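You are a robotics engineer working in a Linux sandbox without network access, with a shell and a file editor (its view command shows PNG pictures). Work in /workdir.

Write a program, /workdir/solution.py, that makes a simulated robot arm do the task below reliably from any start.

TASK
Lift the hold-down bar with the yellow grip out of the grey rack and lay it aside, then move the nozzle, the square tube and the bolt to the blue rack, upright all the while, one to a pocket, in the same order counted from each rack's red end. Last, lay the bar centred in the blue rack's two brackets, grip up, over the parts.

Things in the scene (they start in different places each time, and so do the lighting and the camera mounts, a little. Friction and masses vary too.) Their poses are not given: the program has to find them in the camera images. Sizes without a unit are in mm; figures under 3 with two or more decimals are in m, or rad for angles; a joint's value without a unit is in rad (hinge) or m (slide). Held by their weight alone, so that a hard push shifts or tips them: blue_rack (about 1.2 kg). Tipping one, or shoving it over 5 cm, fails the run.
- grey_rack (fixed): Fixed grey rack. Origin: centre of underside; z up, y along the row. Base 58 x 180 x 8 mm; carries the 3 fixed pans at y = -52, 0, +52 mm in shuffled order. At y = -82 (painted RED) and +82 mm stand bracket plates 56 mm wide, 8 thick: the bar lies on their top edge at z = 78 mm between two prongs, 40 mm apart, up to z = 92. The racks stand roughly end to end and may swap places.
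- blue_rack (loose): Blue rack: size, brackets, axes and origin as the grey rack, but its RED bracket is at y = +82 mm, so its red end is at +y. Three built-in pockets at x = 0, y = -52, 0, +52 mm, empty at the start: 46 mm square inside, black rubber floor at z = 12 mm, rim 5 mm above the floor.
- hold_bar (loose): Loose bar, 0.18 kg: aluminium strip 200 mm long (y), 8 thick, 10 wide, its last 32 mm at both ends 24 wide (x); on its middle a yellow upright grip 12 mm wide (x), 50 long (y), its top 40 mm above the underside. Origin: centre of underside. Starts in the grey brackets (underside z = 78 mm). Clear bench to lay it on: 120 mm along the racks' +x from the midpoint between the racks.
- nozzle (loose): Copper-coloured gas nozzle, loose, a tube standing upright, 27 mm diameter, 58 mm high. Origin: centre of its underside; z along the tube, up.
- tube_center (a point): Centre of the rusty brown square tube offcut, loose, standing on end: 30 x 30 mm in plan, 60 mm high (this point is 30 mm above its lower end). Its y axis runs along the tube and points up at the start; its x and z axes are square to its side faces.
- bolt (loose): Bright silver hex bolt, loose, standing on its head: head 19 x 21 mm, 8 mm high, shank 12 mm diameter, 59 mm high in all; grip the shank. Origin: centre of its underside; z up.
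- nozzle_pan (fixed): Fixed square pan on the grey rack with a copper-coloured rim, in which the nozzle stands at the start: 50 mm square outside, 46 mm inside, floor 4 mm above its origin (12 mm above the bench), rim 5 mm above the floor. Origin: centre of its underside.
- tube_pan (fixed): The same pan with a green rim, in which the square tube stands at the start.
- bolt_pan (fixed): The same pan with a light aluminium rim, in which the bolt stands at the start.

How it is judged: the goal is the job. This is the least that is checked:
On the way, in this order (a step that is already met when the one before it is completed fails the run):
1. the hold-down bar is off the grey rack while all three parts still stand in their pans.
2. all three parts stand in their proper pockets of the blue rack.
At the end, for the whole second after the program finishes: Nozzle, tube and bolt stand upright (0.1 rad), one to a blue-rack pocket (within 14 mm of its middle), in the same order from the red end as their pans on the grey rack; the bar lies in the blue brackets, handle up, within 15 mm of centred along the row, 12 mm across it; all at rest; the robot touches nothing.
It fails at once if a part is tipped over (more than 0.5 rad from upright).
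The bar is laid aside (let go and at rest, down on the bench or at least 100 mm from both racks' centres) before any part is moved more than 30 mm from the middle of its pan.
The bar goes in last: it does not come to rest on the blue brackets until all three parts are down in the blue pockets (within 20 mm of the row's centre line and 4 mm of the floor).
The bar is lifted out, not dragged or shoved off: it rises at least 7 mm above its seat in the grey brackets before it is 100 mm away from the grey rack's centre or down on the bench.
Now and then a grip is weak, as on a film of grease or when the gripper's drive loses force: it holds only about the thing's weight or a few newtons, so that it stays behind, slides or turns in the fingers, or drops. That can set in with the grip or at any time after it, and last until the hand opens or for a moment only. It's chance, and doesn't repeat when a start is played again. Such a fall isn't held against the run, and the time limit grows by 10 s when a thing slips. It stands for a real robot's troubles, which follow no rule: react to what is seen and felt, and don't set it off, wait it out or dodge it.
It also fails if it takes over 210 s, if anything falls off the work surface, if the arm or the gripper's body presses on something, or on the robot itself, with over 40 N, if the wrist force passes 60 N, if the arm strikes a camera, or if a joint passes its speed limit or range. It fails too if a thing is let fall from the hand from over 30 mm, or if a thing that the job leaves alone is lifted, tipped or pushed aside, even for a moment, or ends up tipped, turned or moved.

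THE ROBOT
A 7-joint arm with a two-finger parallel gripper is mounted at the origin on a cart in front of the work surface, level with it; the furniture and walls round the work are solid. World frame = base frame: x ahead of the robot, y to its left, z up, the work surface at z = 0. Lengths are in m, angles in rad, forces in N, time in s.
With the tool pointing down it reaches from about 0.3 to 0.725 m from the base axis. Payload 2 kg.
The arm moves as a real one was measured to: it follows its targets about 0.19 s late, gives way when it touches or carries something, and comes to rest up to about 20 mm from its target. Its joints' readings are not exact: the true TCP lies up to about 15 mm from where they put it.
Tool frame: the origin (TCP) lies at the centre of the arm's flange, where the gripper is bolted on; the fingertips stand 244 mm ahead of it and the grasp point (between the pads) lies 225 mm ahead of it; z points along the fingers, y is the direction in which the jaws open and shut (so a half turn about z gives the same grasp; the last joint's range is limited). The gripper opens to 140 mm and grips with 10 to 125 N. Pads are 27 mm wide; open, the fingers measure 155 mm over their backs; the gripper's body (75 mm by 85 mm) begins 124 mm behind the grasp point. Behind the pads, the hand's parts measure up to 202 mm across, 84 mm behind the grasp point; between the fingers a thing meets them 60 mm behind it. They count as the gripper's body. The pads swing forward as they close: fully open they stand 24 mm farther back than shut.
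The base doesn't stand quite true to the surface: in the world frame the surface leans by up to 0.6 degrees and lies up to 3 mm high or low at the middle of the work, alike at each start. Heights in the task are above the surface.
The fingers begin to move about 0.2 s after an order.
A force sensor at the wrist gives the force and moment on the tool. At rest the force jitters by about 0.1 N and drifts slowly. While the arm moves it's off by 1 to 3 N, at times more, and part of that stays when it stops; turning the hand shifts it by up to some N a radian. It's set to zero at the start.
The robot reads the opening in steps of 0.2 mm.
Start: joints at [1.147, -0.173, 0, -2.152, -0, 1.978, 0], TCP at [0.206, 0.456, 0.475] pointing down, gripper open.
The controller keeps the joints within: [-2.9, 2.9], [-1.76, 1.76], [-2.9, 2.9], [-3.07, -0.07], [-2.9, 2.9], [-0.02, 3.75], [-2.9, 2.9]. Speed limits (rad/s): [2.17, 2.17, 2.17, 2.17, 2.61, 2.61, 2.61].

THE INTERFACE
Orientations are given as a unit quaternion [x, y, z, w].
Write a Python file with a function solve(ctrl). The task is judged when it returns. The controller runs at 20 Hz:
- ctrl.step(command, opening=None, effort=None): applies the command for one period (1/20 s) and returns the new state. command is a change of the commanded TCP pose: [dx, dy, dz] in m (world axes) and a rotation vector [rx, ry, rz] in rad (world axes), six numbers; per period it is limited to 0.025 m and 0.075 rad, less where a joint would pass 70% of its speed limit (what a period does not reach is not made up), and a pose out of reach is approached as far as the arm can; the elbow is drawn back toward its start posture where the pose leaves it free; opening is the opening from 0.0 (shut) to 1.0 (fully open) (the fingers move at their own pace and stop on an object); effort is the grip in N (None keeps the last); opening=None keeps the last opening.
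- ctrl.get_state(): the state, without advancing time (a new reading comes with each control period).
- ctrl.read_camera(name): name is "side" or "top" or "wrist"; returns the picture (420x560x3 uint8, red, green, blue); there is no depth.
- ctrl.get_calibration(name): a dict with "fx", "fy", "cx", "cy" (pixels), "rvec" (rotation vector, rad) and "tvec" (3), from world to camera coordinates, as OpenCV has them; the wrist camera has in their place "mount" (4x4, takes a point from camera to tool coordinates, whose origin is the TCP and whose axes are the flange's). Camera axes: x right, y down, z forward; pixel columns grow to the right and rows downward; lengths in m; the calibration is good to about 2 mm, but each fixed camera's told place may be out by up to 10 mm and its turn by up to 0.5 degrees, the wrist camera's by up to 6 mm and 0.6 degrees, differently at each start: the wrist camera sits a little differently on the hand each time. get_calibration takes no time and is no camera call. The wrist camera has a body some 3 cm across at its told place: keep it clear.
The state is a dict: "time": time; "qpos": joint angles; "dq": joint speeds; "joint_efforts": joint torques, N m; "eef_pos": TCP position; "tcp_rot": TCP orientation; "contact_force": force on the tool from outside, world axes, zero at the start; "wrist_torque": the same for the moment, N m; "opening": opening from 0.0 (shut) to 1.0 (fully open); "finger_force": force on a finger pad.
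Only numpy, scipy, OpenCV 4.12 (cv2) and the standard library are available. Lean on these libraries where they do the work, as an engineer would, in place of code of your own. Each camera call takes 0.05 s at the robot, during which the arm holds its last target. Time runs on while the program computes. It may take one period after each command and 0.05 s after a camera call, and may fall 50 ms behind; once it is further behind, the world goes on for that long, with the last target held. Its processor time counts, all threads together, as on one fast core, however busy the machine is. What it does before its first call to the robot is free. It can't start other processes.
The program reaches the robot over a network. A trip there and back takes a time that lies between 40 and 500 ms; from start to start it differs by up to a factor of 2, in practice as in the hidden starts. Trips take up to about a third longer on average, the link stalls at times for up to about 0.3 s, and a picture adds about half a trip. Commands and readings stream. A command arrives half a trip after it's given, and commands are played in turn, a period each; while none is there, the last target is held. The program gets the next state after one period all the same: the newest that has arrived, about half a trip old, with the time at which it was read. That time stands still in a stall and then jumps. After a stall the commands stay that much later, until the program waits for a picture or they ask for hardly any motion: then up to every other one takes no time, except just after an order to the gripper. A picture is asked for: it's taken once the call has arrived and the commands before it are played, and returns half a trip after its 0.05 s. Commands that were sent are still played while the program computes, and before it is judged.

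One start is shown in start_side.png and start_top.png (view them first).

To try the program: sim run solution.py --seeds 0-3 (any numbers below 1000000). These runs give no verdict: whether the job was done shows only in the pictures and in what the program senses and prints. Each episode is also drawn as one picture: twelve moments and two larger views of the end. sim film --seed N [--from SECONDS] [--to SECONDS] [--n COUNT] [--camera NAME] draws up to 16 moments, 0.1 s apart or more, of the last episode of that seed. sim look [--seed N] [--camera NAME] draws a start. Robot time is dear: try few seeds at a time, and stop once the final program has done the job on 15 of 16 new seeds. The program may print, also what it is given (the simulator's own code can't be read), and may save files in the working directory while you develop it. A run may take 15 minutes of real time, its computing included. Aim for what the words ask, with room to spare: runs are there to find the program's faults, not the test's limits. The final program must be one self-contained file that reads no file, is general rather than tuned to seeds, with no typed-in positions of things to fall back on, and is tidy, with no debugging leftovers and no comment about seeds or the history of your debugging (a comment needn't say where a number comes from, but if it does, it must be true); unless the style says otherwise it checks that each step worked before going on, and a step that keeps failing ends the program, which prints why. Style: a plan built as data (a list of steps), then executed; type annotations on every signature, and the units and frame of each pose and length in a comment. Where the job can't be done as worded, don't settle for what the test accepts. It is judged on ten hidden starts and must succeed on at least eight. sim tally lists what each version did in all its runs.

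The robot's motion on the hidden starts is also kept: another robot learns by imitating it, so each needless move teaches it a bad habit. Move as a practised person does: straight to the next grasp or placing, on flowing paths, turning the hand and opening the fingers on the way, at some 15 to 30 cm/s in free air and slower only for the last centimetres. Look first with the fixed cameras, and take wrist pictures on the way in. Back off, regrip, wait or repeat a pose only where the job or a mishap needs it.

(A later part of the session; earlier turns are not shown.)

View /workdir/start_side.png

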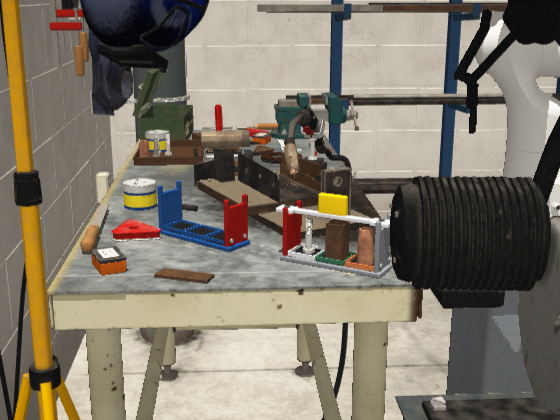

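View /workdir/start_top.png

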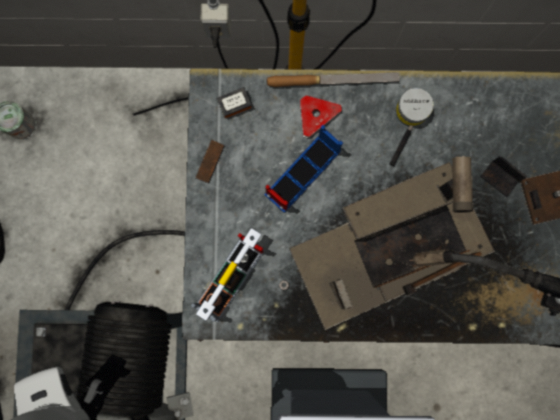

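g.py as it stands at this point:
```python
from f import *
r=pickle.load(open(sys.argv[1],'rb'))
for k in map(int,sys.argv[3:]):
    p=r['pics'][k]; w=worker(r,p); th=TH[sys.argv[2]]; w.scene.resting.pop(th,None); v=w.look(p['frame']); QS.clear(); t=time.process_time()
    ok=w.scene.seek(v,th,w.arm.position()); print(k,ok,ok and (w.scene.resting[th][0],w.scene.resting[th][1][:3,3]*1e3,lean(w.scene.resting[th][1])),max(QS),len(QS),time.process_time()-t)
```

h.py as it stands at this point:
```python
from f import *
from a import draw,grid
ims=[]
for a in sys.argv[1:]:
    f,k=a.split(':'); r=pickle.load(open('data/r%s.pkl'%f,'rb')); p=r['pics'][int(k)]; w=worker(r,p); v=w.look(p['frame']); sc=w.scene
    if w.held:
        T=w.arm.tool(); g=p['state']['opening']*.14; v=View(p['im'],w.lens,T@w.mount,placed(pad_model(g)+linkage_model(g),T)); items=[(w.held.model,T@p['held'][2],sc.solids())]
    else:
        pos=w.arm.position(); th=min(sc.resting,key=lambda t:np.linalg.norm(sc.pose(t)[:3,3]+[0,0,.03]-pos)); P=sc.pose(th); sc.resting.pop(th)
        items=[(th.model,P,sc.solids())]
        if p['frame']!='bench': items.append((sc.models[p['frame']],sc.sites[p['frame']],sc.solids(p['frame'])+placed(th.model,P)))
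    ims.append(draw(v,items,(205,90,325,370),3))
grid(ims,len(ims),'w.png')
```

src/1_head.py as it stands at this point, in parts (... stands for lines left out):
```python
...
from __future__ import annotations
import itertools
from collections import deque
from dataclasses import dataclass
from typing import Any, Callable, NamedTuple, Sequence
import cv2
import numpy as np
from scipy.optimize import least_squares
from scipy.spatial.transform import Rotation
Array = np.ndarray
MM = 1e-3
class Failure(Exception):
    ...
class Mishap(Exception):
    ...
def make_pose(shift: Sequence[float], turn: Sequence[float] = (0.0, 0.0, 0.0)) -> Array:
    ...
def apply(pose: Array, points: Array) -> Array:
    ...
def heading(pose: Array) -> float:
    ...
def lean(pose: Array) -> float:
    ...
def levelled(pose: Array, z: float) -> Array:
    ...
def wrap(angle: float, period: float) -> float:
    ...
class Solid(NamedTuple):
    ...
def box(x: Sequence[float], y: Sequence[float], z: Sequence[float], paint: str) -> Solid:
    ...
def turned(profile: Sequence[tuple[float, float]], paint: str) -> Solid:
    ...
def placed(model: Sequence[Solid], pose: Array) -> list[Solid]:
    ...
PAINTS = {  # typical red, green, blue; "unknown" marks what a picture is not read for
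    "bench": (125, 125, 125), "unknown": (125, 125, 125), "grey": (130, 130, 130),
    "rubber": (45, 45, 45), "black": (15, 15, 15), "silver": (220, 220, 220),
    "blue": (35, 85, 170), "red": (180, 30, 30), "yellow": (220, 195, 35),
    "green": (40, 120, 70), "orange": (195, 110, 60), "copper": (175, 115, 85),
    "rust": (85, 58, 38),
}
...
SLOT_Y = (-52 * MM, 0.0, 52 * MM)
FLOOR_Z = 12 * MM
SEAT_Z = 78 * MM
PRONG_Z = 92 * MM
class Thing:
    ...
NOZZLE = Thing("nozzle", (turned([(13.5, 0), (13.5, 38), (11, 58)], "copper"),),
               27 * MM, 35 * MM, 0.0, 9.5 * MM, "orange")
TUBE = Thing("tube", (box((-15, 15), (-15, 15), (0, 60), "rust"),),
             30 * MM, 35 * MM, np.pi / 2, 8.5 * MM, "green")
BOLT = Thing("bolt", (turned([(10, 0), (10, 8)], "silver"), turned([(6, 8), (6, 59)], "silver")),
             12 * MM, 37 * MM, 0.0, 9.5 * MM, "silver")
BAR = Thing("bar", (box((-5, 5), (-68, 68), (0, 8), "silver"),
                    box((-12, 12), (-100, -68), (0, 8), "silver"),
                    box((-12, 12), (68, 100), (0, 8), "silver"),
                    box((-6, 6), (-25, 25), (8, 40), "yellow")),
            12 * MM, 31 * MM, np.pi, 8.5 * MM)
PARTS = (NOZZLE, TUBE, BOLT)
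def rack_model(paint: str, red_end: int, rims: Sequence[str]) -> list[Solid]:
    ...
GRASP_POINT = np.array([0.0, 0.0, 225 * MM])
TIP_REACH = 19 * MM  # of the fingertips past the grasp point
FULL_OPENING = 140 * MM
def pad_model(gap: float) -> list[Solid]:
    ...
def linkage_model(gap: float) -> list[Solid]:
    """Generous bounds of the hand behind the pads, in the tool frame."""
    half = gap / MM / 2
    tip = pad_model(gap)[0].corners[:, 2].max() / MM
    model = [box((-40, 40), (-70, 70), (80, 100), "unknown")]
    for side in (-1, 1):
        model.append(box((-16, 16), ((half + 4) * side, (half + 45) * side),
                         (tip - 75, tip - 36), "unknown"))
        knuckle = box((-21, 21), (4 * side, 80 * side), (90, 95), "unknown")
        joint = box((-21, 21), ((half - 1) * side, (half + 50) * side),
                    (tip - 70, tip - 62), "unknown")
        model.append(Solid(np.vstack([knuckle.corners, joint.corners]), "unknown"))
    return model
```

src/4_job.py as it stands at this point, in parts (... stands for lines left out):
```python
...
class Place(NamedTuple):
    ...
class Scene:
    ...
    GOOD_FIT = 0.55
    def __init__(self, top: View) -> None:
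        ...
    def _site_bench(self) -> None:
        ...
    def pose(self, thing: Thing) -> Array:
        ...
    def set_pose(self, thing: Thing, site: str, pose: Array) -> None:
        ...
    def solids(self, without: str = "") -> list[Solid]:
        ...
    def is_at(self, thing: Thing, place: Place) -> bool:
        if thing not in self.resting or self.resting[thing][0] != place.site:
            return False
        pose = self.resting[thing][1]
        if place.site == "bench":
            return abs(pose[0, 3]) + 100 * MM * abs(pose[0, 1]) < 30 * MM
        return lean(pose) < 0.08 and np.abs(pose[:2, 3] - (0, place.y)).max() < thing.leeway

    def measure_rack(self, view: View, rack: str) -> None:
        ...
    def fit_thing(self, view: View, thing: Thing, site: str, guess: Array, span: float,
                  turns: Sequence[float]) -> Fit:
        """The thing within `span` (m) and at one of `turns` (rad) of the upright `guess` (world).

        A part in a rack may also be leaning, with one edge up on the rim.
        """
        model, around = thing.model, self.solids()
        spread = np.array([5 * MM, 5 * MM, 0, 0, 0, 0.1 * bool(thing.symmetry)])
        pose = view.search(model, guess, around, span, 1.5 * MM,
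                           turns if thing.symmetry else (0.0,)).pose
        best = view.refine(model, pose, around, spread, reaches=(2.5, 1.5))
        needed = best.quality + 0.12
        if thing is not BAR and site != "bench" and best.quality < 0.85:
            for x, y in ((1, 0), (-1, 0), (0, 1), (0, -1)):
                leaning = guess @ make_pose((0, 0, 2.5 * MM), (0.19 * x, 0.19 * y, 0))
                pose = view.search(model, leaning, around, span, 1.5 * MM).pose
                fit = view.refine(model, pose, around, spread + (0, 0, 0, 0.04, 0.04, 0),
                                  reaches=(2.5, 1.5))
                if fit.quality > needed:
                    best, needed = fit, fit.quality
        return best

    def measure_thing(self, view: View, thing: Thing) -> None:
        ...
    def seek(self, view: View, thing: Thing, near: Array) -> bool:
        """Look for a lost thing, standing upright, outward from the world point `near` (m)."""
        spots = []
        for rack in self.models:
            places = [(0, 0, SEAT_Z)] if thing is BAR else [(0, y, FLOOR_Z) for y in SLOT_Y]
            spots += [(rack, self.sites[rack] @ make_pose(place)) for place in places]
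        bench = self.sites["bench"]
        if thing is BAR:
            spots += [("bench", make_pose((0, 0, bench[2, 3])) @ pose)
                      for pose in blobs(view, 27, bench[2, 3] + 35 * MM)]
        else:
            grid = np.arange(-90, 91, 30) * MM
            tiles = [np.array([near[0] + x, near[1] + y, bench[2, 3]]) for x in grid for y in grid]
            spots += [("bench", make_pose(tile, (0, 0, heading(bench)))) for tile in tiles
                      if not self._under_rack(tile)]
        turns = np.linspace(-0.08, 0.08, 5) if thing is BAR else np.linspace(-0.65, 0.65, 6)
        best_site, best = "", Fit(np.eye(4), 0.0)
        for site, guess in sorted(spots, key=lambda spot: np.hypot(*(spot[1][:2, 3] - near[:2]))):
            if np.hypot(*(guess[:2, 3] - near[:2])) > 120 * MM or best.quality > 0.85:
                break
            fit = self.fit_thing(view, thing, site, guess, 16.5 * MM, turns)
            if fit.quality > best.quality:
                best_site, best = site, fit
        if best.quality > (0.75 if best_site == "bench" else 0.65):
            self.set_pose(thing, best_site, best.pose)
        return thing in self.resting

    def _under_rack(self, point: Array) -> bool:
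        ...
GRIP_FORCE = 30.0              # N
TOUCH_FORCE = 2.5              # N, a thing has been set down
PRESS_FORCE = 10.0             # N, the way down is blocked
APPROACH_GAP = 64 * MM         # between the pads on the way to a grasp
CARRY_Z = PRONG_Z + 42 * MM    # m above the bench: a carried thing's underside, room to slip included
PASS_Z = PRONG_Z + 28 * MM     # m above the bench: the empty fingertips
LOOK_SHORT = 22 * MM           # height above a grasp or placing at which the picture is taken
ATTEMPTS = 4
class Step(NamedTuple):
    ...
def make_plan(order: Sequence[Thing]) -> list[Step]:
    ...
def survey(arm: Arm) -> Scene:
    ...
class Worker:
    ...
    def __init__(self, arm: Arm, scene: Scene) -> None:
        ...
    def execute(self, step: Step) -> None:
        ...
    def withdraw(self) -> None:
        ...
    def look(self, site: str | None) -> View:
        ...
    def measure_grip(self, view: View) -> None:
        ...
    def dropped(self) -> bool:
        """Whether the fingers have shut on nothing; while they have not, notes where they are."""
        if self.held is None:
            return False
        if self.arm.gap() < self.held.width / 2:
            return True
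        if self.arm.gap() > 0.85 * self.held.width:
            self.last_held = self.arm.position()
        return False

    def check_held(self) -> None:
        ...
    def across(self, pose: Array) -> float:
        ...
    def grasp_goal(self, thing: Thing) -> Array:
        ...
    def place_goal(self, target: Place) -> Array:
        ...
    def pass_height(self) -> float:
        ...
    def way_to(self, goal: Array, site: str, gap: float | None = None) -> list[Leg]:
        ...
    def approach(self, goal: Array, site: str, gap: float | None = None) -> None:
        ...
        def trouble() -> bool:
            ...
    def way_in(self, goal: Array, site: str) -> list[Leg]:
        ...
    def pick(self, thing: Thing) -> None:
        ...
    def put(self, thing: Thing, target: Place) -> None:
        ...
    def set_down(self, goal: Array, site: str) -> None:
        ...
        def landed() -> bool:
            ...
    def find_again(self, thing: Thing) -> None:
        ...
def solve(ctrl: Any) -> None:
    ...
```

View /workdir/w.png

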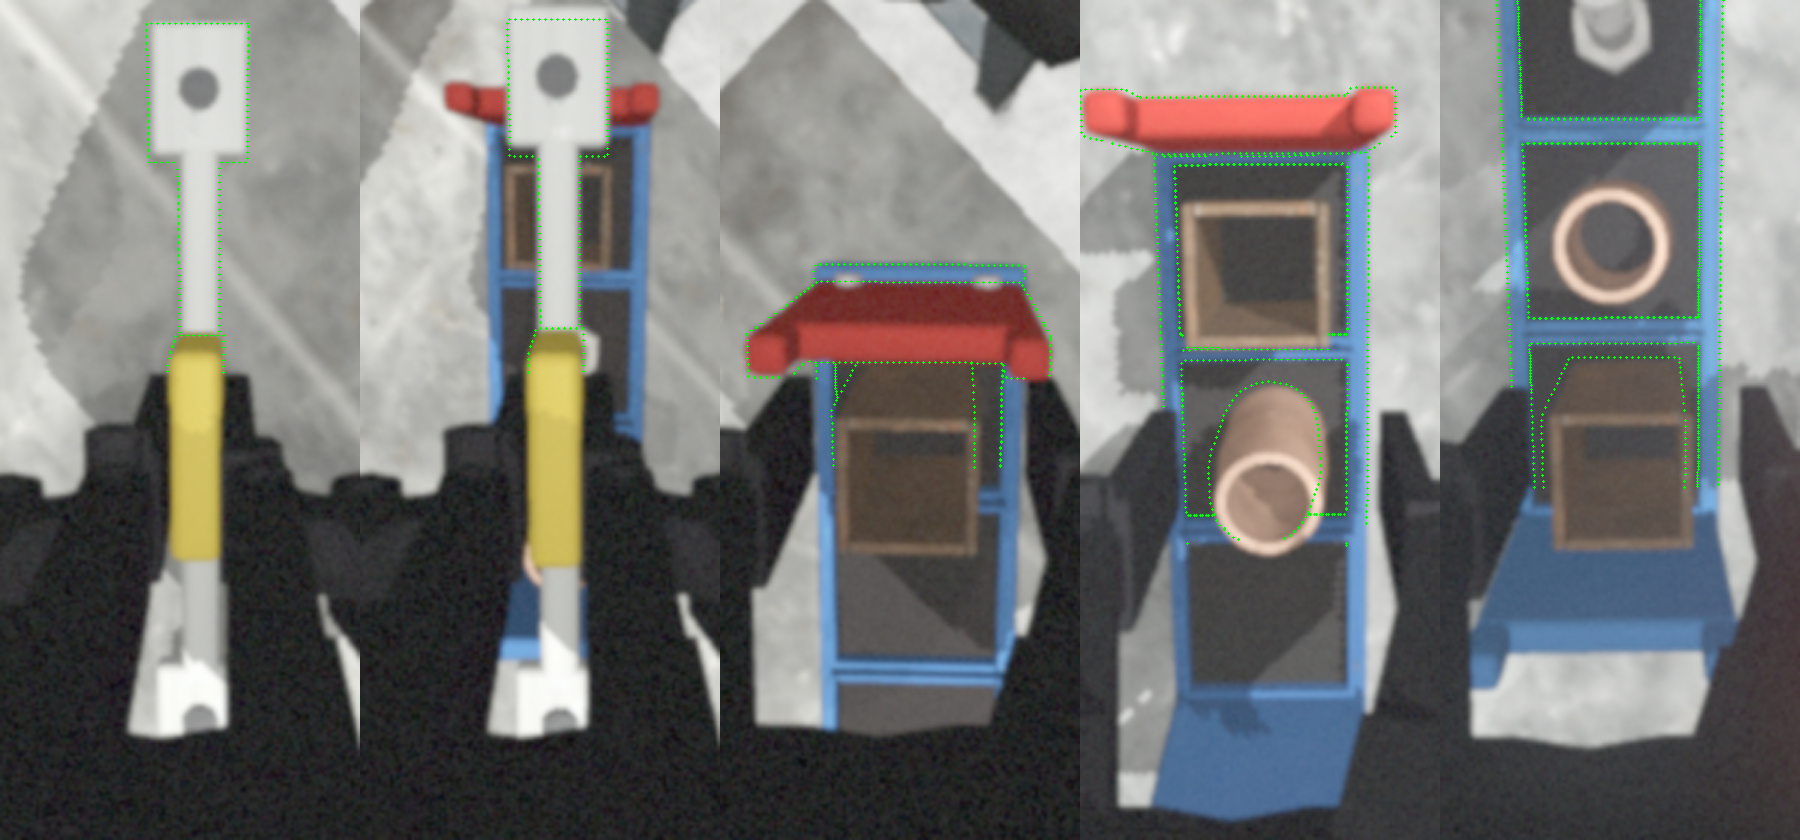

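```bash
cd /workdir; python3 - <<'E'
def sub(s,a,b):
    assert a in s,a
    return s.replace(a,b)
s=open('src/1_head.py').read()
s=sub(s,'knuckle = box((-21, 21), (4 * side, 80 * side), (90, 95), "unknown")','knuckle = box((-21, 21), ((4 + half / 3) * side, 80 * side), (100, 105), "unknown")')
s=sub(s,'((half - 1) * side, (half + 50) * side)','((half + 1) * side, (half + 50) * side)')
open('src/1_head.py','w').write(s)
s=open('src/4_job.py').read()
s=sub(s,'''            for x, y in ((1, 0), (-1, 0), (0, 1), (0, -1)):
                leaning = guess @ make_pose((0, 0, 2.5 * MM), (0.19 * x, 0.19 * y, 0))
                pose = view.search(model, leaning, around, span, 1.5 * MM).pose
                fit = view.refine(model, pose, around, spread + (0, 0, 0, 0.04, 0.04, 0),
                                  reaches=(2.5, 1.5))
                if fit.quality > needed:
''','''            to_rack = np.linalg.inv(self.sites[site])
            slot = min(SLOT_Y, key=lambda y: abs(y - (to_rack @ guess)[1, 3]))
            for x, y in ((1, 0), (-1, 0), (0, 1), (0, -1)):  # towards the rim that it stands on
                leaning = self.sites[site] @ make_pose(
                    (12 * MM * x, slot + 12 * MM * y, FLOOR_Z + 2.5 * MM), (0.19 * y, -0.19 * x, 0))
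                pose = view.search(model, leaning, around, 7.5 * MM, 1.5 * MM).pose
                fit = view.refine(model, pose, around, spread + (0, 0, 0, 0.03, 0.03, 0),
                                  reaches=(2.5, 1.5))
                on_rim = ((to_rack @ fit.pose)[:2, 3] - (0, slot)) @ (x, y) > thing.leeway - MM
                if on_rim and fit.quality > needed:
''')
s=sub(s,"and best.quality < 0.85:","and best.quality < 0.88:")
s=sub(s,"needed = best.quality + 0.12\n","needed = best.quality + 0.1\n")
s=sub(s,"np.hypot(*(guess[:2, 3] - near[:2])) > 120 * MM","np.hypot(*(guess[:2, 3] - near[:2])) > 110 * MM")
open('src/4_job.py','w').write(s)
E
cat src/[1-4]_*.py > vis.py;python3 f.py $(ls -t data/r*.pkl | head -9); python3 g.py data/r5705098763.pkl tube 7 8 9 11; python3 h.py 5642564121:2 5642564121:15 5642564121:7 5438450152:10 5640101885:13 5438450152:11
```

View /workdir/w.png

```text
data/r5726290348.pkl
16 rest bar [0.81] [ 5.   1.8 78. ] lean 0.00 0.04
data/r5705098763.pkl
2 held bar [0.69, 0.9] 0.91 [0.2 0.3 9.4] 0.25
3 rest bar [0.73] [-0.8  1.4  0. ] lean 0.00 0.02
5 held tube [0.95, 0.83] 0.83 [-3.7 -0.9  0.4] 0.03
8 rest tube [0.64, 0.4, 0.39, 0.52, 0.86] [ 3.4 31.8 16.1] lean 0.23 0.08
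9 the bar is not standing where it was [0.0]
10 the tube is not standing where it was [0.03]
12 the tube is not standing where it was [0.0, 0.0, 0.0, 0.0, 0.0]
data/r5642825107.pkl
2 held bar [0.63, 0.89] 0.9 [-0.9  0.6  8.8] 0.25
3 rest bar [0.8] [-1.   0.9  0. ] lean 0.00 0.02
9 held bolt [0.97, 0.79] 0.79 [-1.9  0.2  0.1] 0.03
data/r5642564121.pkl
2 held bar [0.64, 0.89] 0.89 [-2.2  0.1 10.8] 0.26
3 rest bar [0.7] [-0.6  0.8  0. ] lean 0.00 0.02
7 rest tube [0.74, 0.2, 0.24, 0.79, 0.81] [-0.8 49.2 12. ] lean 0.00 0.08
9 held bolt [0.92, 0.76] 0.76 [-1.9 -0.1  0.1] 0.03
15 held bar [0.96, 0.69] 0.77 [0. 0. 0.] 0.28
16 rest bar [0.74] [ 0.3 -5.7 78. ] lean 0.00 0.04
data/r5640101885.pkl
1 rest bar [0.81] [-3.1  7.7 78. ] lean 0.00 0.04
13 rest tube [0.74, 0.67, 0.5, 0.43, 0.65] [  4.6 -49.9  12. ] lean 0.00 0.08
data/r5638977237.pkl
16 rest bar [0.84] [ 4.9  3.3 78. ] lean 0.00 0.04
data/r5461648431.pkl
2 rest tube [0.82, 0.49, 0.7, 0.69, 0.65] [ 1.4 -0.3 12. ] lean 0.00 0.08
9 rest nozzle [0.83, 0.34, 0.38, 0.79, 0.58] [ 2.6 50.1 12. ] lean 0.00 0.07
13 rest bolt [0.83, 0.51, 0.37, 0.64, 0.85] [ 0.  50.5 12. ] lean 0.00 0.07
17 rest bolt [0.83, 0.42, 0.36, 0.71, 0.49] [  1.2 -39.5  12. ] lean 0.00 0.08
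data/r5438450152.pkl
10 rest nozzle [0.8, 0.45, 0.28, 0.58, 0.57] [ 3.3  1.2 12. ] lean 0.00 0.07
11 rest bolt [0.8, 0.55, 0.63, 0.81, 0.74] [-3.5 53.1 12. ] lean 0.00 0.07
15 held bar [0.96, 0.77] 0.77 [-0.7 -0.2 -0.4] 0.03
data/r5433388177.pkl
9 held bolt [0.97, 0.71] 0.71 [-2.7  0.7  0.1] 0.03
7 True ('blue', array([ 4.2, 69.7, 15.6]), 0.18360126630455376) 0.82 48 1.05800626
8 True ('blue', array([ 3.3, 31.8, 16.1]), 0.22644136701014897) 0.86 5 0.06648757999999999
9 True ('blue', array([ 3.6, 37.3, 15. ]), 0.21493246703952376) 1.0 5 0.06974117000000035
11 True ('blue', array([ 3.5, 48.9, 12. ]), 0.0) 0.87 49 1.0617395100000002
```

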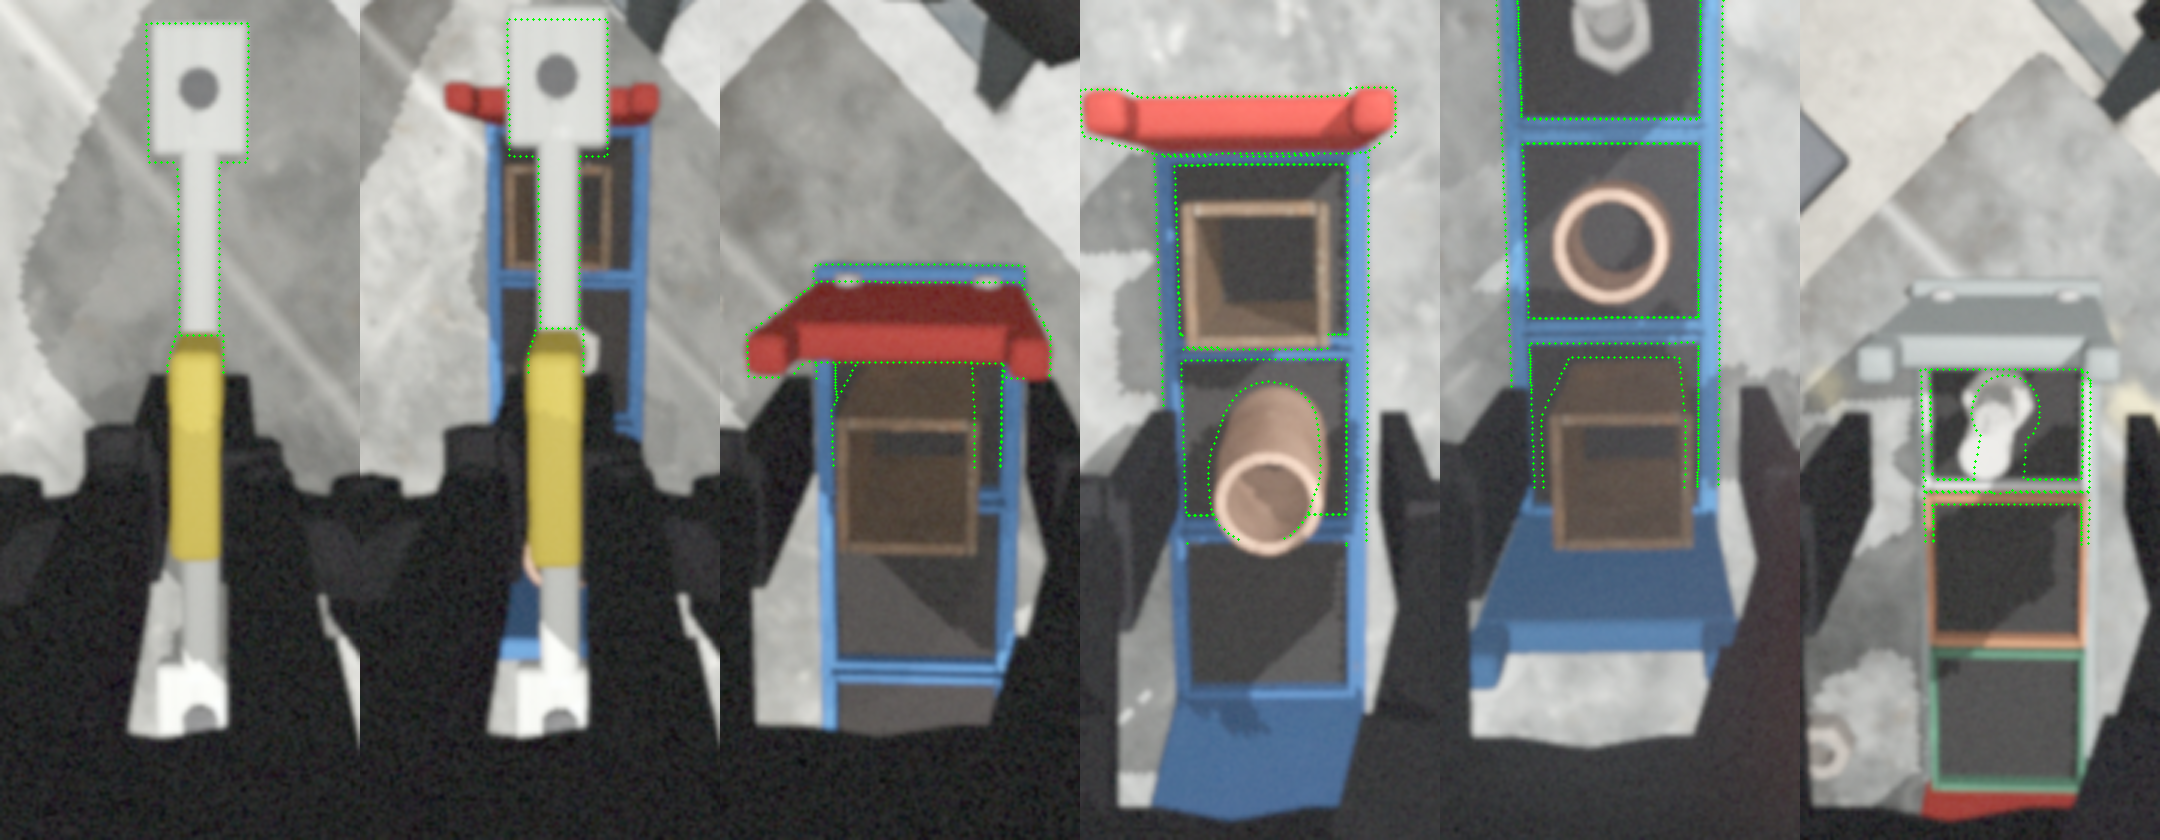

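```bash
cd /workdir; sed -i 's/box((-40, 40), (-70, 70), (80, 100)/box((-17, 17), (-70, 70), (80, 100)/' src/1_head.py
cat src/[1-4]_*.py > vis.py;python3 f.py $(ls -t data/r*.pkl | head -9); python3 g.py data/r5705098763.pkl tube 7 8 9 11; python3 h.py 5642564121:2 5642564121:15 5642564121:7 5438450152:10 5640101885:13 5438450152:11 5642564121:1
```

View /workdir/w.png

```text
data/r5726290348.pkl
3 rest bar [0.81] [ 0.4 -1.4  0. ] lean 0.00 0.02
13 rest bolt [0.81, 0.66, 0.55, 0.65, 0.71] [  5.4 -49.7  12. ] lean 0.00 0.07
15 held bar [0.97, 0.78] 0.78 [-0.2  0.3 -0.7] 0.03
16 rest bar [0.8] [ 4.9  1.8 78. ] lean 0.00 0.04
data/r5705098763.pkl
2 held bar [0.79] 0 [ 1.4 -0.2  0.7] 0.02
3 rest bar [0.76] [-0.8  1.5  0. ] lean 0.00 0.03
5 held tube [0.95, 0.83] 0.83 [-3.7 -0.9  0.4] 0.03
8 rest tube [0.49, 0.6, 0.73, 0.71, 0.92] [ 4.1 39.2 14.7] lean 0.18 0.08
9 the bar is not standing where it was [0.0]
10 the tube is not standing where it was [0.03]
12 the tube is not standing where it was [0.0, 0.0, 0.0, 0.0, 0.0]
data/r5642825107.pkl
2 held bar [0.72] 0 [ 0.2 -0.5  0.6] 0.01
3 rest bar [0.76] [-0.9  0.9  0. ] lean 0.00 0.02
7 rest nozzle [0.72, 0.37, 0.41, 0.83, 0.65] [ 0.8 48.  12. ] lean 0.00 0.06
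9 held bolt [0.97, 0.79] 0.79 [-1.9  0.2  0.1] 0.03
15 held bar [0.99, 0.79] 0.79 [-3.2  0.4 -0.5] 0.03
data/r5642564121.pkl
2 held bar [0.69, 0.77] 0.81 [0. 0. 0.] 0.25
3 rest bar [0.75] [-0.6  0.8  0. ] lean 0.00 0.02
8 rest bolt [0.83, 0.57, 0.48, 0.46, 0.87] [ 1.5 -4.  12. ] lean 0.00 0.07
9 held bolt [0.92, 0.76] 0.76 [-1.9 -0.   0.1] 0.03
10 rest bolt [0.77, 0.59, 0.48, 0.76, 0.64] [ 2.9  0.9 12. ] lean 0.00 0.07
14 rest bar [0.8] [ 5.1 -1.  -6. ] lean 0.00 0.02
15 held bar [0.96, 0.68] 0.8 [0. 0. 0.] 0.28
16 rest bar [0.84] [-0.1 -5.7 78. ] lean 0.00 0.04
data/r5640101885.pkl
1 rest bar [0.82] [-3.   7.5 78. ] lean 0.00 0.04
13 rest tube [0.68, 0.46, 0.76, 0.59, 0.6] [  4.5 -48.8  12. ] lean 0.00 0.09
14 rest bar [0.82] [ 1.4 -2.6 -5. ] lean 0.00 0.02
data/r5638977237.pkl
3 rest bar [0.84] [ 0.5 -1.8  0. ] lean 0.00 0.02
data/r5461648431.pkl
2 rest tube [0.83, 0.51, 0.73, 0.53, 0.65] [ 1.4 -0.6 12. ] lean 0.00 0.08
9 rest nozzle [0.8, 0.39, 0.45, 0.83, 0.61] [ 2.4 48.6 12. ] lean 0.00 0.06
13 rest bolt [0.83, 0.54, 0.38, 0.63, 0.86] [ 0.1 50.5 12. ] lean 0.00 0.07
20 rest bar [0.81] [ 3.3 -3.6 -4.3] lean 0.00 0.02
data/r5438450152.pkl
11 rest bolt [0.8, 0.54, 0.61, 0.85, 0.68] [-3.4 53.3 12. ] lean 0.00 0.07
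16 rest bar [0.82] [ 4.7  4.5 78. ] lean 0.00 0.04
data/r5433388177.pkl
7 rest nozzle [0.78, 0.4, 0.45, 0.83, 0.7] [ 1.9 48.  12. ] lean 0.00 0.07
9 held bolt [0.97, 0.71] 0.71 [-2.7  0.7  0.1] 0.03
14 rest bar [0.84] [ 4.  -2.9 -0.7] lean 0.00 0.02
7 True ('blue', array([ 3.9, 59.1, 12. ]), 1.4901161193847656e-08) 0.82 48 1.08816966
8 True ('blue', array([ 3.9, 39.2, 14.7]), 0.18314658040474222) 0.95 5 0.07029915000000009
9 True ('blue', array([ 3.5, 37.4, 15. ]), 0.21420397250583) 1.0 5 0.06514087999999996
11 True ('blue', array([ 3.7, 48.6, 12. ]), 0.0) 0.91 49 1.108649809
```

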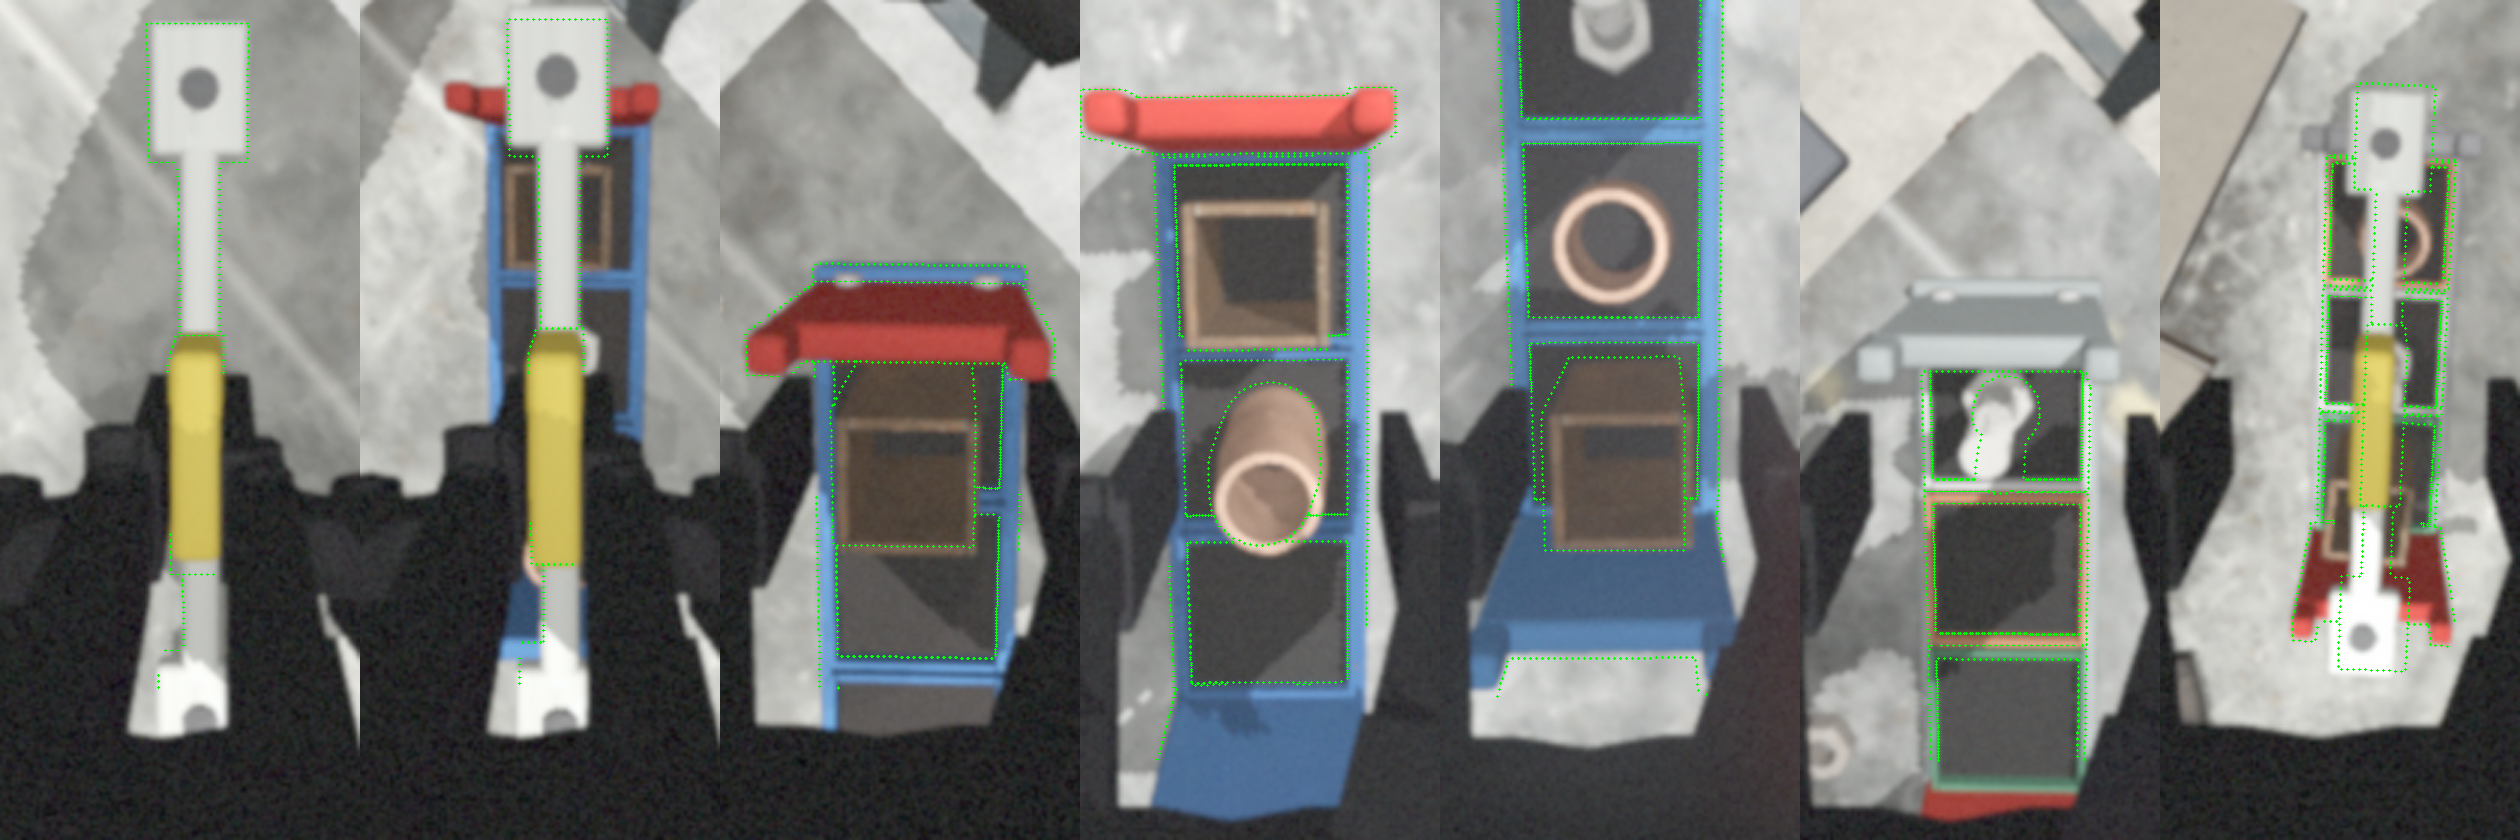

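```bash
cd /workdir; python3 - <<'E'
def sub(s,a,b):
    assert a in s,a
    return s.replace(a,b)
s=open('src/4_job.py').read()
s=sub(s,"spread = np.array([5 * MM, 5 * MM, 0, 0, 0, 0.1 * bool(thing.symmetry)])","spread = np.array([5 * MM, 5 * MM, 1 * MM, 0.01, 0.01, 0.1 * bool(thing.symmetry)])")
s=sub(s,"needed = best.quality + 0.1\n","needed = max(best.quality + 0.12, 0.75)\n")
s=sub(s,"and best.quality < 0.88:","and needed < 1:")
s=sub(s,"(0, 0, 0, 0.03, 0.03, 0)","(0, 0, 0, 0.02, 0.02, 0)")
s=sub(s,"lean(pose) < 0.08","lean(pose) < 0.09")
open('src/4_job.py','w').write(s)
E
cat src/[1-4]_*.py > vis.py;python3 f.py $(ls -t data/r*.pkl | head -9); python3 g.py data/r5705098763.pkl tube 7 8 9 11
cat src/[1-49]_*.py > dev.py; sim run dev.py --seeds 9-14 > log2.txt; grep -v "^ *look\|\] -> \[\|in place\|drawn\|printed" log2.txt | cut -c1-100; grep -- "->" log2.txt | awk '{print $NF}' | sort -n | head -8 | xargs
```

```text
data/r5726290348.pkl
15 held bar [0.97, 0.78] 0.78 [-0.2  0.3 -0.7] 0.03
16 rest bar [0.84] [ 4.6  1.9 77. ] lean 0.02 0.05
data/r5705098763.pkl
2 held bar [0.79] 0 [ 1.4 -0.2  0.7] 0.02
3 rest bar [0.81] [-1.2  2.  -3.5] lean 0.02 0.03
5 held tube [0.95, 0.83] 0.83 [-3.7 -0.9  0.4] 0.03
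8 rest tube [0.46, 0.6, 0.73, 0.74, 0.95] [ 4.2 39.3 15.1] lean 0.18 0.08
9 the bar is not standing where it was [0.0]
10 the tube is not standing where it was [0.03]
12 the tube is not standing where it was [0.0, 0.0, 0.0, 0.0, 0.0]
data/r5642825107.pkl
2 held bar [0.72] 0 [ 0.2 -0.5  0.6] 0.01
3 rest bar [0.83] [-1.   1.3 -2.4] lean 0.01 0.02
9 held bolt [0.97, 0.79] 0.79 [-1.9  0.2  0.1] 0.03
15 held bar [0.99, 0.79] 0.79 [-3.2  0.4 -0.5] 0.03
data/r5642564121.pkl
2 held bar [0.69, 0.77] 0.81 [0. 0. 0.] 0.25
3 rest bar [0.78] [-0.7  1.3 -2.6] lean 0.01 0.02
9 held bolt [0.92, 0.76] 0.76 [-1.9 -0.   0.1] 0.03
14 rest bar [0.84] [ 5.7 -1.  -6.5] lean 0.02 0.02
15 held bar [0.96, 0.68] 0.8 [0. 0. 0.] 0.30
16 rest bar [0.81] [-0.3 -5.5 78.3] lean 0.02 0.05
data/r5640101885.pkl
1 rest bar [0.84] [-2.7  7.6 77.1] lean 0.01 0.04
13 rest tube [0.8, 0.46, 0.76, 0.58, 0.58] [  4.3 -50.1  11.5] lean 0.02 0.09
14 rest bar [0.82] [ 1.4 -2.5 -5.7] lean 0.00 0.02
data/r5638977237.pkl
data/r5461648431.pkl
2 rest tube [0.83, 0.57, 0.71, 0.53, 0.65] [ 1.4 -0.5 12. ] lean 0.00 0.08
16 rest tube [0.84, 0.51, 0.75, 0.49, 0.7] [ 1.9 -0.9 12.1] lean 0.02 0.09
20 rest bar [0.82] [ 3.5 -3.7 -3.7] lean 0.01 0.02
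data/r5438450152.pkl
11 rest bolt [0.8, 0.56, 0.59, 0.87, 0.71] [-3.1 53.5 11.9] lean 0.01 0.07
data/r5433388177.pkl
9 held bolt [0.97, 0.71] 0.71 [-2.7  0.7  0.1] 0.03
7 True ('blue', array([ 3.9, 59.6, 13.6]), 0.002042410091513556) 0.84 48 1.1847306400000002
8 True ('blue', array([ 4. , 39.4, 15.2]), 0.18457498854804005) 0.95 5 0.07773806999999966
9 True ('blue', array([ 3.5, 37.5, 15.3]), 0.21471347794992512) 1.0 5 0.07665711999999969
11 True ('blue', array([ 3.8, 48.1, 11.7]), 0.015162145661409042) 0.91 49 1.1646956999999998
seed 9: ran (53.43 s, 0.39 s of it while the program computed)
  peaks (forces smoothed over 0.04 s; joint_speed as a share of its limit): {'wrist_N': 11.59, 'join
       GRASP err [-1.3, 1.6, -3.2] gap 10.9
       PLACE err [-0.9, 0.1, -0.8] cmd -4.0 F 2.8 trim [3.8, -1.4, 0.0, -1.6, -15.8, -11.8]
       GRASP err [0.9, -0.4, -1.5] gap 29.4
       PLACE err [0.5, -0.5, 2.5] cmd -4.0 F 4.5 trim [4.5, 1.4, 0.0, -0.9, -19.6, -11.9]
       GRASP err [0.8, 1.7, -1.3] gap 24.4
       PLACE err [0.3, 0.2, 2.6] cmd -4.0 F 5.1 trim [4.0, 0.9, 0.0, -2.8, -18.0, -11.0]
       GRASP err [0.8, 0.7, -1.1] gap 10.5
       PLACE err [-1.0, -0.4, 5.7] cmd -4.0 F 7.0 trim [4.3, -1.0, 0.0, -3.9, -17.0, -11.6]
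       GRASP err [-5.5, -2.6, -1.1] gap 10.9
       PLACE err [-3.8, -0.3, -1.5] cmd -4.0 F 3.7 trim [0.6, 0.7, 0.0, 5.8, -20.1, -14.9]
    data/r6146018353.pkl
seed 10: ran (49.88 s, 0.33 s of it while the program computed)
  peaks (forces smoothed over 0.04 s; joint_speed as a share of its limit): {'wrist_N': 9.25, 'joint
       GRASP err [5.4, -0.4, -1.3] gap 10.9
       PLACE err [1.1, -0.2, 1.5] cmd -4.0 F 5.7 trim [3.1, 5.0, 0.0, 25.0, -5.6, 9.8]
       GRASP err [-0.5, 0.2, 0.4] gap 10.7
       PLACE err [-0.6, -0.5, 0.4] cmd -4.0 F 7.5 trim [2.2, 3.4, 0.0, 20.5, -9.9, 10.0]
       GRASP err [0.7, -0.4, 0.2] gap 24.6
       PLACE err [-0.6, 1.2, 2.4] cmd -4.0 F 4.0 trim [2.5, 3.2, 0.0, 20.1, -11.0, 10.7]
       GRASP err [0.7, 0.6, 0.7] gap 29.4
       PLACE err [-0.9, 2.9, -3.6] cmd -4.0 F 3.9 trim [2.7, 2.9, 0.0, 18.5, -12.4, 11.5]
       GRASP err [0.3, -0.6, -0.7] gap 11.2
       PLACE err [-0.9, 0.7, -0.9] cmd -4.0 F 2.7 trim [1.4, 4.4, 0.0, 16.1, -12.5, 11.7]
    data/r6138071682.pkl
seed 11: ran (56.93 s, 0.5 s of it while the program computed)
  peaks (forces smoothed over 0.04 s; joint_speed as a share of its limit): {'wrist_N': 9.49, 'joint
       GRASP err [0.9, -0.4, -0.9] gap 10.9
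       PLACE err [0.2, -0.9, 6.0] cmd -4.0 F 9.6 trim [2.5, 5.2, 0.0, 26.3, -5.8, 9.6]
       GRASP err [0.5, -1.5, 0.1] gap 10.5
       PLACE err [-0.3, -0.4, 3.5] cmd -4.0 F 3.3 trim [1.8, 4.0, 0.0, 21.9, -8.7, 4.3]
       GRASP err [0.6, -0.6, 0.5] gap 29.4
       PLACE err [-1.0, 1.6, -1.2] cmd -4.0 F 6.7 trim [2.5, 3.8, 0.0, 21.4, -10.9, 10.7]
       GRASP err [0.5, 0.2, 0.5] gap 25.3
       PLACE err [-1.0, 2.9, -2.9] cmd -4.0 F 3.0 trim [2.2, 3.3, 0.0, 19.5, -10.8, 11.2]
       GRASP err [0.2, -0.9, -0.8] gap 10.9
       PLACE err [-1.3, -0.4, -0.4] cmd -4.0 F 2.7 trim [1.1, 5.0, 0.0, 18.6, -13.2, 8.8]
    data/r6150534137.pkl
seed 12: ran (55.81 s, 0.43 s of it while the program computed)
  peaks (forces smoothed over 0.04 s; joint_speed as a share of its limit): {'wrist_N': 11.64, 'join
       GRASP err [-1.1, 0.7, -2.7] gap 10.9
       PLACE err [-0.3, 0.4, 1.6] cmd -4.0 F 3.7 trim [4.1, -1.3, 0.0, -1.4, -16.4, -12.6]
       GRASP err [1.6, -0.2, -1.1] gap 29.4
       PLACE err [0.5, -0.5, 1.3] cmd -4.0 F 4.9 trim [4.8, 2.4, 0.0, 2.3, -21.0, -11.9]
       GRASP err [-1.2, 2.3, -1.5] gap 24.6
       PLACE err [0.5, -0.1, 1.1] cmd -4.0 F 4.9 trim [4.5, 1.7, 0.0, 0.4, -19.5, -12.0]
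       GRASP err [-2.4, 0.4, -1.6] gap 10.5
       PLACE err [0.7, 0.2, 4.8] cmd -4.0 F 4.0 trim [4.4, 0.8, 0.0, -1.9, -18.6, -11.3]
       GRASP err [-3.9, -3.4, -0.4] gap 10.9
       PLACE err [-0.2, -4.2, 0.6] cmd -4.0 F 3.8 trim [1.6, 0.4, 0.0, 11.1, -18.3, -17.9]
    data/r6143297988.pkl
seed 13: ran (52.23 s, 0.26 s of it while the program computed)
  peaks (forces smoothed over 0.04 s; joint_speed as a share of its limit): {'wrist_N': 10.89, 'join
       GRASP err [-0.9, 0.5, -2.3] gap 10.9
       PLACE err [-0.6, 0.7, 0.9] cmd -4.0 F 3.7 trim [3.9, -0.9, 0.0, -0.4, -16.0, -12.0]
       GRASP err [-0.3, 0.4, -0.8] gap 25.3
       PLACE err [0.1, -0.3, 1.1] cmd -4.0 F 4.1 trim [4.4, 1.8, 0.0, 1.1, -20.5, -12.2]
       GRASP err [0.5, -0.5, -1.2] gap 29.4
       PLACE err [-0.1, 0.1, -0.8] cmd -4.0 F 4.1 trim [4.8, 1.8, 0.0, 0.1, -21.0, -11.3]
       GRASP err [1.2, 0.4, -0.9] gap 10.5
       PLACE err [0.4, -0.1, 3.9] cmd -4.0 F 3.5 trim [4.7, -0.7, 0.0, -1.7, -18.0, -12.2]
       GRASP err [-5.4, -1.8, -1.2] gap 10.9
       PLACE err [-1.2, -2.5, 3.0] cmd -4.0 F 4.5 trim [1.6, -0.7, 0.0, 7.1, -21.6, -16.3]
    data/r6220899902.pkl
seed 14: ran (51.93 s, 0.36 s of it while the program computed)
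  peaks (forces smoothed over 0.04 s; joint_speed as a share of its limit): {'wrist_N': 10.98, 'join
       GRASP err [-1.5, 1.7, -3.2] gap 10.9
       PLACE err [-0.7, 0.3, -0.8] cmd -4.0 F 3.4 trim [4.2, -1.2, 0.0, -1.3, -16.8, -11.9]
       GRASP err [-1.0, 0.3, -1.8] gap 10.5
       PLACE err [0.7, -0.2, 3.4] cmd -4.0 F 3.3 trim [4.0, 1.2, 0.0, -1.0, -18.7, -11.9]
       GRASP err [3.1, -0.6, -0.9] gap 29.4
       PLACE err [0.2, 0.2, 1.6] cmd -4.0 F 4.7 trim [4.5, 1.3, 0.0, -1.9, -19.4, -11.2]
       GRASP err [-0.1, 0.3, -1.2] gap 24.4
       PLACE err [0.1, -0.5, 4.4] cmd -4.0 F 6.3 trim [4.5, -0.7, 0.0, -3.5, -17.7, -12.4]
       GRASP err [-5.3, -2.3, -1.0] gap 10.9
       PLACE err [-3.0, -1.5, -0.2] cmd -4.0 F 3.8 trim [1.2, 0.7, 0.0, 9.2, -20.6, -16.9]
    data/r6222691673.pkl
6 run
0.68 0.84 0.84 0.84 0.86 0.86 0.87 0.87
```

```bash
cd /workdir; sed -i 's/0.85 \* self.held.width/0.75 * self.held.width/' src/4_job.py
cat > src/inj.py <<'E'

_tick = Arm.tick; _W = []; _init = Worker.__init__
def _i(w, *a): _init(w, *a); _W.append(w)
Worker.__init__ = _i
_left = [0]
def _t(a, goal, gap=None, effort=None):
    w = _W[0] if _W else None
    if _left[0]:
        _left[0] -= 1
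        if not _left[0]: gap = 0.0
    elif w and w.held and CASES:
        up = goal[2] - a.goal[2]
        dg, db = (np.hypot(*(goal[:2] - w.scene.sites[s][:2, 3])) for s in ('grey', 'blue'))
        if CASES[0](w.held, goal[2], up, dg, db, w):
            CASES.pop(0); print('INJECT', w.held.name, '%.1f' % a.state['time']); gap = w.held.width + 0.004; _left[0] = 5
    _tick(a, goal, gap, effort)
Arm.tick = _t
E
mk(){ (cat src/[1-49]_*.py src/inj.py; echo "CASES=[$2]") > $1; }
mk inj1.py "lambda t,z,up,dg,db,w: t is not BAR and up>0 and z>.058, lambda t,z,up,dg,db,w: t is w.scene.order[1] and up<0 and db<.06 and z<.11, lambda t,z,up,dg,db,w: t is BAR and db<.08"
mk inj2.py "lambda t,z,up,dg,db,w: t is BAR and dg>.10, lambda t,z,up,dg,db,w: t is w.scene.order[2] and dg>.1"
sim run inj1.py --seeds 15-16 > i1.txt;  sim run inj2.py --seeds 17-18 > i2.txt; grep -hv "^ *look\|GRASP\|PLACE\|printed" i1.txt i2.txt | cut -c1-150
```

```text
seed 15: ran (70.97 s, 1.38 s of it while the program computed)
  peaks (forces smoothed over 0.04 s; joint_speed as a share of its limit): {'wrist_N': 26.43, 'joint_speed': 0.56}
           bar [0.0, 0.0, 78.0] -> [-1.8, -5.0, 77.0] q 0.91
    7.4 s: the bar slipped out of the fingers
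           bar [5.4, -7.3, 76.6] -> [5.1, -7.4, 76.3] q 0.88
           bar [0.8, -0.3, -4.0] -> [0.6, -1.0, -4.6] q 0.79
    19.5 s: bar is in place (bench)
           tube [0.0, -52.0, 12.0] -> [-0.3, -52.0, 11.0] q 0.95
    INJECT tube 23.8
           tube [-2.8, 48.5, 12.0] -> [-11.6, 52.9, 13.9] q 0.95
    28.9 s: the tube came to rest off the middle of its place
           tube [-11.6, 52.9, 13.9] -> [-11.7, 53.5, 13.7] q 0.71
           tube [-7.2, 58.9, 12.0] -> [-6.4, 57.4, 11.6] q 1.0
    35.9 s: tube is in place (blue)
           nozzle [0.0, 0.0, 12.0] -> [-0.2, 3.3, 12.1] q 0.97
    INJECT nozzle 42.2
           nozzle [-1.4, -0.6, 12.0] -> [-6.6, 1.3, 12.2] q 0.92
    45.7 s: nozzle is in place (blue)
           bolt [0.0, 52.0, 12.0] -> [-2.5, 52.2, 11.9] q 0.51
           bolt [2.3, -49.2, 12.0] -> [3.4, -50.8, 11.4] q 1.0
    57.2 s: bolt is in place (blue)
           bar [0.6, -1.0, -4.6] -> [1.3, -2.8, -4.9] q 0.84
    INJECT bar 62.9
    64.3 s: the bar slipped out of the fingers
    65.9 s: the bar is nowhere to be seen standing upright
    67.6 s: the bar is nowhere to be seen standing upright
    69.3 s: the bar is nowhere to be seen standing upright
    Stopped: the bar is not in place after 4 attempts: the bar is nowhere to be seen standing upright
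    data/r6399807889.pkl
seed 16: ran (62.87 s, 1.64 s of it while the program computed)
  peaks (forces smoothed over 0.04 s; joint_speed as a share of its limit): {'wrist_N': 27.8, 'joint_speed': 0.51}
           bar [0.0, 0.0, 78.0] -> [-3.5, 7.9, 76.9] q 0.91
           bar [-0.4, 0.3, -0.5] -> [-0.9, 0.9, -2.1] q 0.86
    11.3 s: bar is in place (bench)
           nozzle [0.0, -52.0, 12.0] -> [0.3, -52.3, 12.7] q 0.99
    INJECT nozzle 15.8
           nozzle [-3.5, 54.6, 12.0] -> [-14.4, 48.8, 14.6] q 0.58
    21.9 s: the nozzle came to rest off the middle of its place
           nozzle [-14.4, 48.8, 14.6] -> [-11.7, 63.3, 14.0] q 0.66
           nozzle [-7.5, 56.2, 12.0] -> False q 0.54
    28.9 s: the nozzle is not standing where it was
    30.8 s: nozzle is in place (blue)
           bolt [0.0, 0.0, 12.0] -> [-3.9, 1.3, 12.0] q 0.96
    INJECT bolt 37.7
           bolt [-1.8, 1.2, 12.0] -> [-1.5, -6.0, 11.5] q 0.96
    41.0 s: bolt is in place (blue)
           tube [0.0, 52.0, 12.0] -> [1.6, 51.5, 10.6] q 0.97
           tube [-0.0, -52.0, 12.0] -> [1.3, -54.5, 12.8] q 0.94
    50.0 s: tube is in place (blue)
           bar [-0.9, 0.9, -2.1] -> [5.2, -3.3, -2.8] q 0.82
    INJECT bar 55.1
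    56.3 s: the bar slipped out of the fingers
    58.0 s: the bar is nowhere to be seen standing upright
    59.6 s: the bar is nowhere to be seen standing upright
    61.3 s: the bar is nowhere to be seen standing upright
    Stopped: the bar is not in place after 4 attempts: the bar is nowhere to be seen standing upright
    data/r6357127910.pkl
seed 15 drawn, picture: /workdir/pics/film_34_15.png
seed 16 drawn, picture: /workdir/pics/film_34_16.png
2 run
seed 17: ran (62.18 s, 1.74 s of it while the program computed)
  peaks (forces smoothed over 0.04 s; joint_speed as a share of its limit): {'wrist_N': 35.33, 'joint_speed': 0.55}
           bar [0.0, 0.0, 78.0] -> [0.3, 3.6, 78.1] q 0.98
    INJECT bar 6.9
    7.9 s: the bar slipped out of the fingers
           bar [-45.8, 14.3, -1.9] -> [-37.6, 12.2, -2.5] q 0.88
           bar [0.4, 0.4, -1.8] -> [1.9, -0.6, -2.2] q 0.84
    20.4 s: bar is in place (bench)
           nozzle [0.0, -52.0, 12.0] -> [0.4, -52.0, 12.5] q 0.96
           nozzle [-0.6, 52.0, 12.0] -> [0.3, 49.9, 13.4] q 1.0
    31.0 s: nozzle is in place (blue)
           tube [0.0, 0.0, 12.0] -> [0.2, -1.1, 11.8] q 0.97
           tube [0.4, 1.8, 12.0] -> [1.6, 0.1, 11.7] q 0.99
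    40.9 s: tube is in place (blue)
           bolt [0.0, 52.0, 12.0] -> [-1.3, 57.3, 11.8] q 0.98
    INJECT bolt 47.4
    48.4 s: the bolt slipped out of the fingers
           bolt [-231.0, -102.8, 0.0] -> False q 0.22
    52.4 s: the bolt is not standing where it was
           bolt [5.3, 41.3, 14.2] -> False q 0.0
    56.4 s: the bolt is not standing where it was
           bolt [-85.2, -51.5, -0.0] -> [-82.0, -48.5, 0.1] q 0.65
    60.4 s: the way down to the bolt is blocked
    Stopped: the bolt is not in place after 4 attempts: the way down to the bolt is blocked
    data/r6493581161.pkl
seed 18: ran (57.83 s, 1.33 s of it while the program computed)
  peaks (forces smoothed over 0.04 s; joint_speed as a share of its limit): {'wrist_N': 59.67, 'joint_speed': 0.42}
           bar [0.0, 0.0, 78.0] -> [-1.6, 2.9, 79.3] q 0.87
    INJECT bar 7.0
    7.9 s: the bar slipped out of the fingers
           bar [42.1, -18.8, -0.3] -> [51.1, -23.3, 0.6] q 0.88
           bar [1.1, 2.4, -0.4] -> [1.1, 5.0, 0.4] q 0.91
    17.4 s: bar is in place (bench)
           tube [0.0, -52.0, 12.0] -> [-0.6, -52.0, 12.2] q 0.97
           tube [0.1, 51.3, 12.0] -> [1.0, 51.3, 13.3] q 0.99
    28.7 s: tube is in place (blue)
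           nozzle [0.0, 0.0, 12.0] -> [1.7, -2.3, 13.2] q 1.0
           nozzle [0.6, -0.6, 12.0] -> [1.5, -2.0, 13.4] q 1.0
    38.6 s: nozzle is in place (blue)
           bolt [0.0, 52.0, 12.0] -> [-1.1, 54.2, 12.1] q 0.95
    INJECT bolt 43.5
    44.4 s: the bolt slipped out of the fingers
           bolt [-45.1, -74.0, 0.1] -> False q 0.22
    47.8 s: the bolt is not standing where it was
    49.5 s: the bolt is nowhere to be seen standing upright
           bolt [-4.4, -66.8, 0.0] -> [-1.2, -78.4, -0.0] q 0.56
    56.2 s: no firm grip on the bolt
    Stopped: the bolt is not in place after 4 attempts: no firm grip on the bolt
    data/r6492237324.pkl
seed 17 drawn, picture: /workdir/pics/film_36_17.png
seed 18 drawn, picture: /workdir/pics/film_36_18.png
2 run
```

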